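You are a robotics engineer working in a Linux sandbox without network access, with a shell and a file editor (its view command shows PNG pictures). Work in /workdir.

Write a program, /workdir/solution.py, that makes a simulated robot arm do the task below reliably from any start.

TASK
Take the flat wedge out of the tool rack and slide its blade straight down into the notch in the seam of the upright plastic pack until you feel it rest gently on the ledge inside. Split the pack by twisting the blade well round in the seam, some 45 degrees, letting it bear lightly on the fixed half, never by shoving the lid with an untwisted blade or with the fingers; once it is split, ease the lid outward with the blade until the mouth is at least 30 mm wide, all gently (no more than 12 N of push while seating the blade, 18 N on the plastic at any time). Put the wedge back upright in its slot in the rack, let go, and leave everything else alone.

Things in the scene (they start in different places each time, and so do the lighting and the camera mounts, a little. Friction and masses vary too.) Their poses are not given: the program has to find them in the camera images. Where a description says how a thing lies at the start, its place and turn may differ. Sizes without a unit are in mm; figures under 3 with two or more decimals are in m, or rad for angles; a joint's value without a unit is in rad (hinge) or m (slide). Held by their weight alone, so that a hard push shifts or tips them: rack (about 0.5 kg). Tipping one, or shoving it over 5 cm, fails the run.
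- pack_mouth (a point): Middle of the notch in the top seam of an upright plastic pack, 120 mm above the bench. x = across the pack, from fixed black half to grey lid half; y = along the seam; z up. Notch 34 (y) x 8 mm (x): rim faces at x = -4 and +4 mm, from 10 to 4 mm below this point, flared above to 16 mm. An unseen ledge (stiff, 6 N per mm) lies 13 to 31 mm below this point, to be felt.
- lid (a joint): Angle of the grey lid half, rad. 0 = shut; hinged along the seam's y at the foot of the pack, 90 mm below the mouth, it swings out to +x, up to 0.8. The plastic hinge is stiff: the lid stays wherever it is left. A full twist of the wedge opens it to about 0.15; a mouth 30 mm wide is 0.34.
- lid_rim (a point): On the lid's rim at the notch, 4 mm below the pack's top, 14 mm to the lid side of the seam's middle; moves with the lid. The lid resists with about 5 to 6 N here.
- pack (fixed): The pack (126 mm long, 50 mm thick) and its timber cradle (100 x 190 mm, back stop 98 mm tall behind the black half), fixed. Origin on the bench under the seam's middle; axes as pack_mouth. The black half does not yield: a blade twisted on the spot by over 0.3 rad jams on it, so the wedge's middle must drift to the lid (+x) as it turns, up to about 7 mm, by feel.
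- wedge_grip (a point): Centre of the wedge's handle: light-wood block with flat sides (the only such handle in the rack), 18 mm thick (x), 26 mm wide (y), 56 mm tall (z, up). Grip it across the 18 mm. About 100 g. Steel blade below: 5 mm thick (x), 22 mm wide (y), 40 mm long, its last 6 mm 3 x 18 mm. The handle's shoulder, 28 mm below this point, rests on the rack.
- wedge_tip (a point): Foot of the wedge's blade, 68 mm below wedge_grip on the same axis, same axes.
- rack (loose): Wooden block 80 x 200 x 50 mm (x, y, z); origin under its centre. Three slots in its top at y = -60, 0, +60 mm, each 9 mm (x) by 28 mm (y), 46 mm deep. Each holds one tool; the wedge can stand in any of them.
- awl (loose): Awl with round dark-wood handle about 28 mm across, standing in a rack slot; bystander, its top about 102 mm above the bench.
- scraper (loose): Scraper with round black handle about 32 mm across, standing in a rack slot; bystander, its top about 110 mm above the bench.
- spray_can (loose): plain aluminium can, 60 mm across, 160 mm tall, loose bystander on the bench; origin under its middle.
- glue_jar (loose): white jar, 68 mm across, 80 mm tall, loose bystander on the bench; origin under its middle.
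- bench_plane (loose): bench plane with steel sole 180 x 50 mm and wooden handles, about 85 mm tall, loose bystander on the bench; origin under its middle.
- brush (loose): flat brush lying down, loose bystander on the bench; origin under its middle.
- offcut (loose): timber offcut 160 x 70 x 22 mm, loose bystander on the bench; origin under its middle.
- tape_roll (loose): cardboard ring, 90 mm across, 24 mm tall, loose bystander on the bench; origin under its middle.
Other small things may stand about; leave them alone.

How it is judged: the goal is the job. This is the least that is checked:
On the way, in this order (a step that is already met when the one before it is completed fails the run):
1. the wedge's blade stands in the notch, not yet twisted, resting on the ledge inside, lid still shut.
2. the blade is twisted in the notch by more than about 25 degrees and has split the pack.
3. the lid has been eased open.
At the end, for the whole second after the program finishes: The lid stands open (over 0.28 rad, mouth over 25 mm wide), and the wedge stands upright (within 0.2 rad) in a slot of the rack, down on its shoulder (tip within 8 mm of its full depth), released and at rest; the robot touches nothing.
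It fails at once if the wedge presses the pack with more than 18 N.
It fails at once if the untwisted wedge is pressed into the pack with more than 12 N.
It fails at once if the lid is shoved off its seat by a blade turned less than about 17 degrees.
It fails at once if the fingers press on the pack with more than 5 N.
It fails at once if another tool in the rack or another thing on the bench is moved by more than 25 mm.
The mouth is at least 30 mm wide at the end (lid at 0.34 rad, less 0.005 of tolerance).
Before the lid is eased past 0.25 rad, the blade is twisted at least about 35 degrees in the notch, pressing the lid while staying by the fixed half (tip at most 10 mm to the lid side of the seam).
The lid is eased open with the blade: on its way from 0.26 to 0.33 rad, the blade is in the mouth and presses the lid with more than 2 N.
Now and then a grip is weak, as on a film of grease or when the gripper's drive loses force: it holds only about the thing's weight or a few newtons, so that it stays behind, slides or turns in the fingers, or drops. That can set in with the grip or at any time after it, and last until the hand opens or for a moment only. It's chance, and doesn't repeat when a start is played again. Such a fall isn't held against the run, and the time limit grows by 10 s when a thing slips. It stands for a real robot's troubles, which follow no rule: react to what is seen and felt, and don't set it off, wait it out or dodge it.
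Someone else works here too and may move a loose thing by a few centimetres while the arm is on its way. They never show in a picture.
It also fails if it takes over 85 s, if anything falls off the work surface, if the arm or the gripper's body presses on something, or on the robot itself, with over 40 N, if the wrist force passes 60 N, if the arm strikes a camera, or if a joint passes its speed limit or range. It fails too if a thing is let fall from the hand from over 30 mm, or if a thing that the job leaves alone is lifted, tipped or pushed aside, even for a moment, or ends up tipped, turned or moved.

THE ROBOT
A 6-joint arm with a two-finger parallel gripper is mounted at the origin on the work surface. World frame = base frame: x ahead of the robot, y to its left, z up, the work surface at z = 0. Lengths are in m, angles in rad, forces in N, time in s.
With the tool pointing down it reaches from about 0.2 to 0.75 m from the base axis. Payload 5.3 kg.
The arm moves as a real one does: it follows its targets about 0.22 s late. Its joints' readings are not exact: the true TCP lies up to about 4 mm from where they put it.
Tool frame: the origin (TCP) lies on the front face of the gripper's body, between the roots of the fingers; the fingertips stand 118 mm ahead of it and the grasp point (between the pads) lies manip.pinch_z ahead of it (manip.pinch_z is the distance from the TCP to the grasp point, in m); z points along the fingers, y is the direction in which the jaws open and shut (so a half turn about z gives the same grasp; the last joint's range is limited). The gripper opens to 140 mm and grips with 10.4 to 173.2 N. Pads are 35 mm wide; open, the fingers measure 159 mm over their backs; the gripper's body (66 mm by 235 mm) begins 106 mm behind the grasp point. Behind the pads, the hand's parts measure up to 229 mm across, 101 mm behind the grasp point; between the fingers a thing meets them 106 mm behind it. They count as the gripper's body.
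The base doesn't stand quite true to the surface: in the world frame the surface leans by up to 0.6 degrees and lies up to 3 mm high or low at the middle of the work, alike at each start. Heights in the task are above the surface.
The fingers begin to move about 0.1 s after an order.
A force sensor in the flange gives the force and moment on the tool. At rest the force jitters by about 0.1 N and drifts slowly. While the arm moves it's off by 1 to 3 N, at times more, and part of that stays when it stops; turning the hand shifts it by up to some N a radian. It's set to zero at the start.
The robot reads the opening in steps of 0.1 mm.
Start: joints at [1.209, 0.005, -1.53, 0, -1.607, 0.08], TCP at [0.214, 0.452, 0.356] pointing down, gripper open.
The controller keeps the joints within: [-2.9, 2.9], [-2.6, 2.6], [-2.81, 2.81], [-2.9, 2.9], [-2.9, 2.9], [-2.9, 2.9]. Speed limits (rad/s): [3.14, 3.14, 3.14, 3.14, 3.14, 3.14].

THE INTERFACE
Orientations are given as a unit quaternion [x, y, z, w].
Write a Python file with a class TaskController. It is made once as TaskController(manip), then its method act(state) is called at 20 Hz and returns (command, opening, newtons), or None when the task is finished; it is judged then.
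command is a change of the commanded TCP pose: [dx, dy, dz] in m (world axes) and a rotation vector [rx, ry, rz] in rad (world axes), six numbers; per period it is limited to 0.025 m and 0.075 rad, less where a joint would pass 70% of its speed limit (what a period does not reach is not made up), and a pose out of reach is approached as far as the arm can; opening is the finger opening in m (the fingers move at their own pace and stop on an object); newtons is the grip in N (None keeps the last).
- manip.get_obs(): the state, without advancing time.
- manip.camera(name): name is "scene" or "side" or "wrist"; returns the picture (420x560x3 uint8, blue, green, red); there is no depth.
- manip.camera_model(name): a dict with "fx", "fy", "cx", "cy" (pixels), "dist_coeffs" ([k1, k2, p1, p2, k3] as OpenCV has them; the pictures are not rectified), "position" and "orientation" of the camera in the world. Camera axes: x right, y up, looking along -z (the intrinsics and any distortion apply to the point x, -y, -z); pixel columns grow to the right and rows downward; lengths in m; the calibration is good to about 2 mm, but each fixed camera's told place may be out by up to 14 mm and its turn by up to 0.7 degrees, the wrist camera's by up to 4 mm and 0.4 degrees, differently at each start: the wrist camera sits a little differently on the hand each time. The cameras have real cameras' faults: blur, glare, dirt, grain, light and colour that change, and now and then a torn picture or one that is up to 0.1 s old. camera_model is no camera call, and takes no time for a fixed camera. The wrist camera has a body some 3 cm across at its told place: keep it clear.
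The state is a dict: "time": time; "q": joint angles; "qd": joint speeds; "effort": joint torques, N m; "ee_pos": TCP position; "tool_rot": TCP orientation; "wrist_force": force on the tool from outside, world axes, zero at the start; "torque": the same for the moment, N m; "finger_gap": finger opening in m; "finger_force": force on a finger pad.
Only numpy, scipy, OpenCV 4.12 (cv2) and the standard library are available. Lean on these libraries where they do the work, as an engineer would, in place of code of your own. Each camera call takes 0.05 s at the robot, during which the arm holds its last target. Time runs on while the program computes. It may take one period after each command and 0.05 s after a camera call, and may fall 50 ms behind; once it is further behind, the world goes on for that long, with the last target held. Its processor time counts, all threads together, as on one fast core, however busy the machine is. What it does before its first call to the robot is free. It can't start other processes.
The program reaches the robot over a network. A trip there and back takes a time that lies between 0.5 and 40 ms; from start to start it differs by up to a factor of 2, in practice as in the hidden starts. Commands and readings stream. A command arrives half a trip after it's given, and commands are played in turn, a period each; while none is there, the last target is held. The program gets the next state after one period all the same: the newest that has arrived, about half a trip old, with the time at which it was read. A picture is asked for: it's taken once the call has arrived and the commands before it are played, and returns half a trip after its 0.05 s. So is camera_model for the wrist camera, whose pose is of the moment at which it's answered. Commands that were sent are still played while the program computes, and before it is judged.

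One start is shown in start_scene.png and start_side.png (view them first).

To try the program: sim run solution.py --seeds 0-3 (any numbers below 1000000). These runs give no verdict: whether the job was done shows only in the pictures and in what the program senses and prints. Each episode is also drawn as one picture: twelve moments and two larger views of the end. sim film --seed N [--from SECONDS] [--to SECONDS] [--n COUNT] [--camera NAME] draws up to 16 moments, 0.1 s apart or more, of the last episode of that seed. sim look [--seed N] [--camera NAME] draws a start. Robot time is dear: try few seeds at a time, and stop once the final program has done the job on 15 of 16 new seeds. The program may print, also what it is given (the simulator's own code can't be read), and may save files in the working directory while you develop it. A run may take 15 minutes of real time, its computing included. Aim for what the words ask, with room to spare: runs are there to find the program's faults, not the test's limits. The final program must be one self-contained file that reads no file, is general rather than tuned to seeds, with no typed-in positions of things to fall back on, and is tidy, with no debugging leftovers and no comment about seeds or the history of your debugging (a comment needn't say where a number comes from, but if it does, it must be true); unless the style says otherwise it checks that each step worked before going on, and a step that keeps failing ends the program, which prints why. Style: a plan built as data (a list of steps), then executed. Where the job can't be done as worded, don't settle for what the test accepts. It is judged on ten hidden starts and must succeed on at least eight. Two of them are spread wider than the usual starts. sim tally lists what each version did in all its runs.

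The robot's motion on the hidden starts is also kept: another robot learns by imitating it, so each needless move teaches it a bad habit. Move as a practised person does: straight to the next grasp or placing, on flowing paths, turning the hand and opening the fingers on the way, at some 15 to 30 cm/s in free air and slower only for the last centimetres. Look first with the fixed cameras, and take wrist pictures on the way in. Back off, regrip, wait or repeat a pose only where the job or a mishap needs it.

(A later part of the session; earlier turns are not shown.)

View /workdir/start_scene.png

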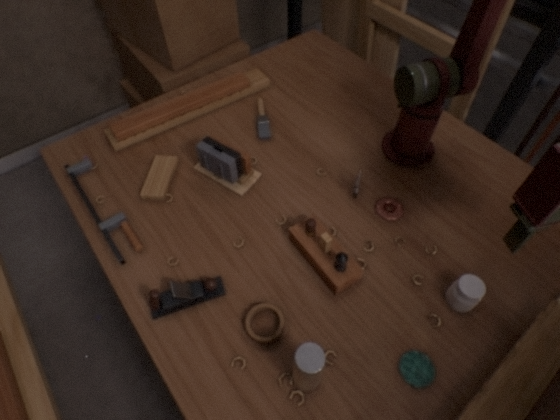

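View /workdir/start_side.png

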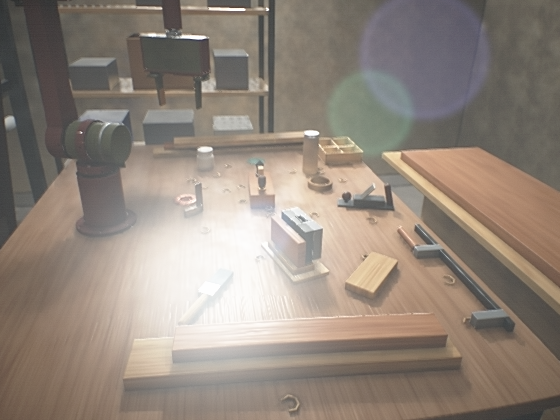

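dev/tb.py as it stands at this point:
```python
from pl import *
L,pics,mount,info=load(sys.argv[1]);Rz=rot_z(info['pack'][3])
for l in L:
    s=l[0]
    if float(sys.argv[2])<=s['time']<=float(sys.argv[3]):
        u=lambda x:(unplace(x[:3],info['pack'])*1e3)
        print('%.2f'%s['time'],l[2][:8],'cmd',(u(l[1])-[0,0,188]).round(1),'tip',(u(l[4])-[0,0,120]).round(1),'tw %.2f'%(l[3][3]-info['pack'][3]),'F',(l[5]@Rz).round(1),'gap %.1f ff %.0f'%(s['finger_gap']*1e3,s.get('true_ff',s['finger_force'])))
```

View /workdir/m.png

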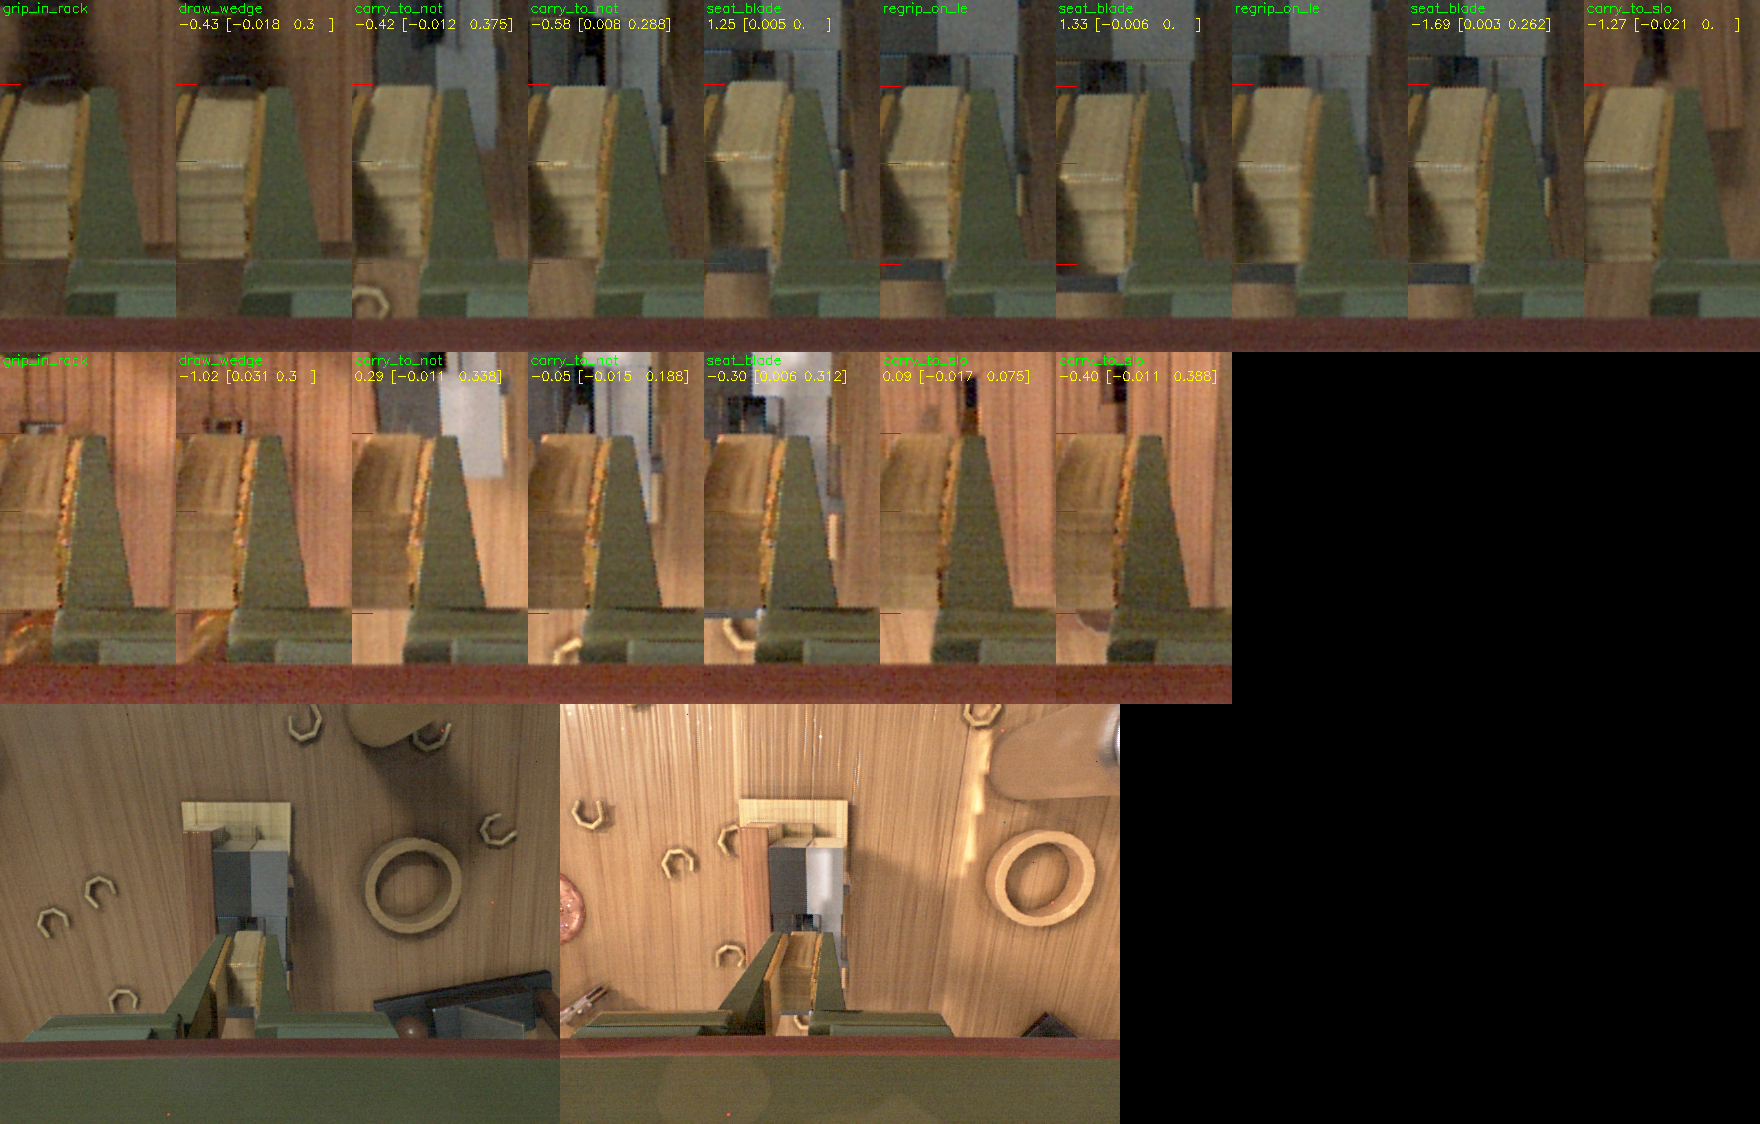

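```bash
cd /workdir && python3 dev/tb.py 524139 9.5 25 | awk 'NR%4==0'
```

```text
9.65 carry_to cmd [-4.2  6.5 41.6] tip [-5.4 -7.2 50.3] tw -0.01 F [-0.1  0.3 -1.4] gap 17.7 ff 70
9.91 carry_to cmd [-0.4  0.2 37. ] tip [-4.8  3.4 45.1] tw -0.02 F [ 0.   0.3 -1.5] gap 17.7 ff 70
10.11 carry_to cmd [ 0.2 -0.8 25.9] tip [-1.2  5.1 41.4] tw -0.01 F [-0.1  0.  -0.4] gap 17.7 ff 70
10.31 carry_to cmd [ 0.2 -0.8 16.3] tip [ 0.9  3.1 32.1] tw 0.00 F [ 0.  -0.1 -0.9] gap 17.7 ff 70
10.51 carry_to cmd [ 0.2 -0.8 14.3] tip [ 0.3  0.8 20.6] tw 0.00 F [ 0.1 -0.2 -2.1] gap 17.7 ff 70
10.77 lower_to cmd [ 0.1 -0.4 13.8] tip [ 0.2 -0.1 15.5] tw -0.00 F [ 0.1 -0.  -0. ] gap 17.7 ff 70
10.97 lower_to cmd [-0.  -0.   9.1] tip [ 0.3 -0.1 14.5] tw -0.00 F [0.1 0.  1. ] gap 17.7 ff 70
11.17 seat_bla cmd [-0. -0.  1.] tip [ 0.4 -0.  11.2] tw -0.00 F [0. 0. 0.] gap 17.7 ff 70
11.37 seat_bla cmd [-0.  -0.  -4.6] tip [ 0.2 -0.1  3.8] tw -0.00 F [-0.   0.1 -0. ] gap 17.7 ff 70
11.57 seat_bla cmd [-0. -0. -6.] tip [ 0.2 -0.1 -2.4] tw -0.00 F [-0.1 -0.  -0.9] gap 17.7 ff 70
11.77 seat_bla cmd [-0.  -0.  -6.9] tip [ 0.2 -0.1 -4.9] tw -0.00 F [-0.  -0.1 -0.5] gap 17.7 ff 70
11.97 seat_bla cmd [-0.  -0.  -7.8] tip [ 0.3 -0.1 -6.1] tw -0.00 F [-0.1  0.1 -0.4] gap 17.7 ff 70
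12.17 seat_bla cmd [-0.  -0.  -8.7] tip [ 0.5 -0.6 -7. ] tw -0.00 F [ 0.   0.  -0.5] gap 17.7 ff 70
12.37 seat_bla cmd [-0.  -0.  -9.6] tip [ 0.4 -0.4 -7.9] tw -0.00 F [-0.1  0.  -0.5] gap 17.7 ff 70
12.57 seat_bla cmd [ -0.   -0.  -10.5] tip [ 0.3  0.  -8.8] tw 0.00 F [-0.1  0.1 -0.4] gap 17.7 ff 70
12.77 seat_bla cmd [ -0.   -0.  -11.4] tip [ 0.2  0.1 -9.7] tw 0.00 F [-0.  -0.  -0.1] gap 17.7 ff 70
12.97 seat_bla cmd [ -0.   -0.  -12.3] tip [  0.2   0.1 -10.6] tw 0.00 F [-0.1  0.1 -0.3] gap 17.7 ff 70
13.17 seat_bla cmd [ -0.   -0.  -13.2] tip [  0.2   0.1 -11.5] tw 0.00 F [-0.1  0.1 -0.5] gap 17.7 ff 70
13.37 seat_bla cmd [ -0.   -0.  -14.1] tip [  0.2   0.1 -12.4] tw 0.00 F [-0.1  0.  -0.3] gap 17.7 ff 70
13.57 seat_bla cmd [ -0.  -0. -15.] tip [  0.2   0.1 -13.3] tw 0.00 F [-0.1  0.1 -0.5] gap 17.7 ff 70
13.77 seat_bla cmd [ -0.   -0.  -15.9] tip [  0.2   0.1 -14.2] tw 0.00 F [-0.  -0.  -0.9] gap 17.7 ff 70
13.97 seat_bla cmd [ -0.   -0.  -16.8] tip [  0.2   0.1 -15.1] tw 0.00 F [-0.  -0.  -1.1] gap 17.7 ff 70
14.17 seat_bla cmd [ -0.   -0.  -17.7] tip [  0.2   0.1 -16. ] tw 0.00 F [-0.  -0.  -0.9] gap 17.7 ff 70
14.37 seat_bla cmd [ -0.   -0.  -18.6] tip [  0.2   0.1 -16.9] tw 0.00 F [-0.  -0.  -1.1] gap 17.7 ff 70
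14.57 seat_bla cmd [ -0.   -0.  -19.5] tip [  0.2   0.1 -17.8] tw 0.00 F [-0.1 -0.1 -0.7] gap 17.7 ff 70
14.77 seat_bla cmd [ -0.   -0.  -20.4] tip [  0.2   0.1 -18.7] tw 0.00 F [-0.1 -0.  -0.9] gap 17.7 ff 70
14.97 seat_bla cmd [ -0.   -0.  -21.3] tip [  0.2   0.1 -19.6] tw 0.00 F [-0.1 -0.  -1. ] gap 17.7 ff 70
15.17 seat_bla cmd [ -0.   -0.  -22.2] tip [  0.2   0.1 -20.5] tw 0.00 F [-0.1 -0.  -0.8] gap 17.7 ff 70
15.37 seat_bla cmd [ -0.   -0.  -23.1] tip [  0.2   0.1 -21.4] tw 0.00 F [-0.1  0.  -0.5] gap 17.7 ff 70
15.57 seat_bla cmd [ -0.  -0. -24.] tip [  0.2   0.1 -22.3] tw -0.00 F [-0.1  0.  -0.4] gap 17.7 ff 70
15.77 seat_bla cmd [ -0.   -0.  -24.9] tip [  0.2   0.1 -23.2] tw -0.00 F [-0.   0.  -0.6] gap 17.7 ff 70
15.97 seat_bla cmd [ -0.   -0.  -25.8] tip [  0.2   0.1 -24.1] tw -0.00 F [-0.2 -0.1  0.1] gap 17.7 ff 70
16.17 seat_bla cmd [ -0.   -0.  -23.7] tip [  0.3   0.1 -24.6] tw -0.00 F [-1.  -0.5  3.3] gap 17.7 ff 70
16.37 regrip_o cmd [ -0.   -0.  -29.7] tip [  0.2   0.4 -29.7] tw -0.00 F [ 0.5 -1.1  3.4] gap 17.7 ff 70
16.62 regrip_o cmd [ -0.   -0.  -29.7] tip [  0.1   0.4 -29.8] tw -0.00 F [-0.  -0.1 -0.6] gap 34.1 ff 0
16.82 regrip_o cmd [ -0.   -0.  -29.7] tip [  0.1   0.4 -24.8] tw -0.00 F [-0. -0.  0.] gap 49.8 ff 0
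17.02 regrip_o cmd [ -0.   -0.  -29.7] tip [  0.1   0.4 -24.8] tw -0.00 F [ 0.  -0.   0.1] gap 50.0 ff 0
17.23 regrip_o cmd [ -0.   -0.  -29.7] tip [ -0.2   0.3 -25.8] tw -0.00 F [-0.2 -0.1  0.8] gap 50.0 ff 0
17.43 regrip_o cmd [ -0.   -0.  -29.7] tip [  0.    0.4 -28.4] tw -0.00 F [-0.   0.1  1. ] gap 50.0 ff 0
17.62 regrip_o cmd [ -0.   -0.  -29.7] tip [ -0.    0.4 -29.1] tw 0.00 F [-0.1  0.1  1. ] gap 45.1 ff 0
17.88 seat_bla cmd [ -0.   -0.  -29.9] tip [ -0.    0.4 -29.2] tw 0.00 F [0.  0.1 1.2] gap 17.7 ff 70
18.08 seat_bla cmd [ -0.   -0.  -30.3] tip [ -0.    0.4 -29.2] tw 0.00 F [0.2 0.1 1.3] gap 17.9 ff 3
18.28 seat_bla cmd [ -0.   -0.  -30.7] tip [  0.1   0.4 -29.9] tw 0.00 F [0.1 0.1 1. ] gap 17.9 ff 3
18.48 seat_bla cmd [ -0.   -0.  -31.1] tip [  0.1   0.4 -30.1] tw 0.00 F [0.2 0.1 0.9] gap 17.9 ff 3
18.68 seat_bla cmd [ -0.   -0.  -31.5] tip [  0.1   0.4 -30.4] tw 0.00 F [0.2 0.  1. ] gap 17.9 ff 3
18.88 seat_bla cmd [ -0.   -0.  -31.9] tip [  0.1   0.4 -30.7] tw 0.00 F [ 0.2 -0.   1. ] gap 17.9 ff 3
19.08 seat_bla cmd [ -0.   -0.  -32.3] tip [  0.1   0.4 -31. ] tw 0.00 F [ 0.1 -0.   1.1] gap 17.9 ff 3
19.28 seat_bla cmd [ -0.   -0.  -32.7] tip [  0.2   0.5 -31.7] tw 0.00 F [-0.4  0.   1.1] gap 17.9 ff 3
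19.48 seat_bla cmd [ -0.   -0.  -33.1] tip [ -0.    0.4 -32.4] tw 0.00 F [ 0.4 -0.   0.7] gap 17.9 ff 3
19.68 seat_bla cmd [ -0.   -0.  -33.5] tip [ -0.    0.4 -32.7] tw 0.00 F [0.3 0.  0.9] gap 17.9 ff 3
19.88 seat_bla cmd [ -0.   -0.  -33.9] tip [  0.    0.4 -33. ] tw 0.00 F [ 0.2 -0.   0.7] gap 17.9 ff 3
20.08 seat_bla cmd [ -0.   -0.  -34.3] tip [  0.    0.4 -33.3] tw 0.00 F [ 0.1 -0.   0.7] gap 17.9 ff 3
20.28 seat_bla cmd [ -0.   -0.  -34.7] tip [  0.    0.4 -33.6] tw 0.00 F [-0.1 -0.   0.9] gap 17.9 ff 3
20.48 seat_bla cmd [ -0.   -0.  -35.1] tip [  0.    0.4 -34. ] tw 0.00 F [-0.2 -0.   0.7] gap 17.9 ff 3
20.68 seat_bla cmd [ -0.   -0.  -35.5] tip [  0.1   0.4 -34.3] tw 0.00 F [-0.3 -0.   0.8] gap 17.9 ff 3
20.88 seat_bla cmd [ -0.   -0.  -35.9] tip [  0.2   0.5 -35. ] tw 0.00 F [-0.3 -0.   0.7] gap 17.9 ff 3
21.08 seat_bla cmd [ -0.   -0.  -36.3] tip [  0.    0.4 -35.6] tw 0.00 F [0.3 0.  0.6] gap 17.9 ff 3
21.28 seat_bla cmd [ -0.   -0.  -35.7] tip [  0.    0.4 -35.9] tw 0.00 F [0.2 0.  0.6] gap 17.9 ff 3
21.55 regrip_o cmd [ -0.   -0.  -29.9] tip [  0.    0.4 -29.9] tw 0.00 F [ 0.2 -0.   0.8] gap 17.9 ff 3
21.75 regrip_o cmd [ -0.   -0.  -29.9] tip [  0.    0.4 -35.9] tw 0.00 F [-0.  -0.   0.5] gap 48.0 ff 0
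21.95 regrip_o cmd [ -0.   -0.  -29.9] tip [  0.    0.4 -35.9] tw 0.00 F [-0.  -0.   0.5] gap 50.0 ff 0
22.15 regrip_o cmd [ -0.   -0.  -29.9] tip [  0.    0.4 -35.9] tw 0.00 F [-0.  -0.   0.5] gap 50.0 ff 0
22.35 regrip_o cmd [ -0.   -0.  -29.9] tip [ -0.7   0.  -33.3] tw 0.00 F [-0.  -0.1  0. ] gap 50.0 ff 0
22.55 regrip_o cmd [ -0.   -0.  -29.9] tip [ -0.3   0.2 -31.4] tw 0.00 F [-0.   0.   0.7] gap 50.0 ff 0
22.75 regrip_o cmd [ -0.   -0.  -29.9] tip [ -0.3   0.2 -30.9] tw 0.00 F [-0.1  0.   0.4] gap 19.9 ff 0
23.02 seat_bla cmd [ -0.   -0.  -30.3] tip [ -0.2   0.3 -30.8] tw 0.00 F [-0.2 -0.1  0. ] gap 17.7 ff 70
23.22 seat_bla cmd [ -0.   -0.  -30.7] tip [ -0.2   0.3 -30.8] tw 0.00 F [-0.2 -0.1 -0.1] gap 17.7 ff 70
23.42 seat_bla cmd [ -0.   -0.  -31.1] tip [  0.    0.4 -30. ] tw 0.00 F [-0.  -0.  -0.8] gap 17.7 ff 70
23.62 seat_bla cmd [ -0.   -0.  -31.5] tip [  0.1   0.4 -29.7] tw 0.00 F [-0.  -0.1 -1.2] gap 17.7 ff 70
23.82 seat_bla cmd [ -0.   -0.  -31.9] tip [  0.1   0.4 -29.7] tw 0.00 F [-0.  -0.1 -1.2] gap 17.7 ff 70
24.02 seat_bla cmd [ -0.   -0.  -32.3] tip [  0.1   0.4 -29.7] tw 0.00 F [ 0.  -0.1 -1.1] gap 17.7 ff 70
24.22 seat_bla cmd [ -0.   -0.  -32.7] tip [ -0.    0.4 -30.3] tw 0.00 F [ 0.  -0.  -0.9] gap 17.7 ff 70
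24.42 seat_bla cmd [ -0.   -0.  -30.4] tip [  0.1   0.4 -31.2] tw 0.00 F [-0.5 -0.2  2.4] gap 17.7 ff 70
24.62 seat_bla cmd [ -0.   -0.  -30.4] tip [  0.1   0.5 -31.4] tw 0.00 F [-0.7 -0.3  3.4] gap 17.7 ff 70
24.88 lift_off cmd [ -0.   -0.  -29.8] tip [  0.1   0.5 -31.4] tw 0.00 F [-0.8 -0.3  3.4] gap 17.7 ff 70
```

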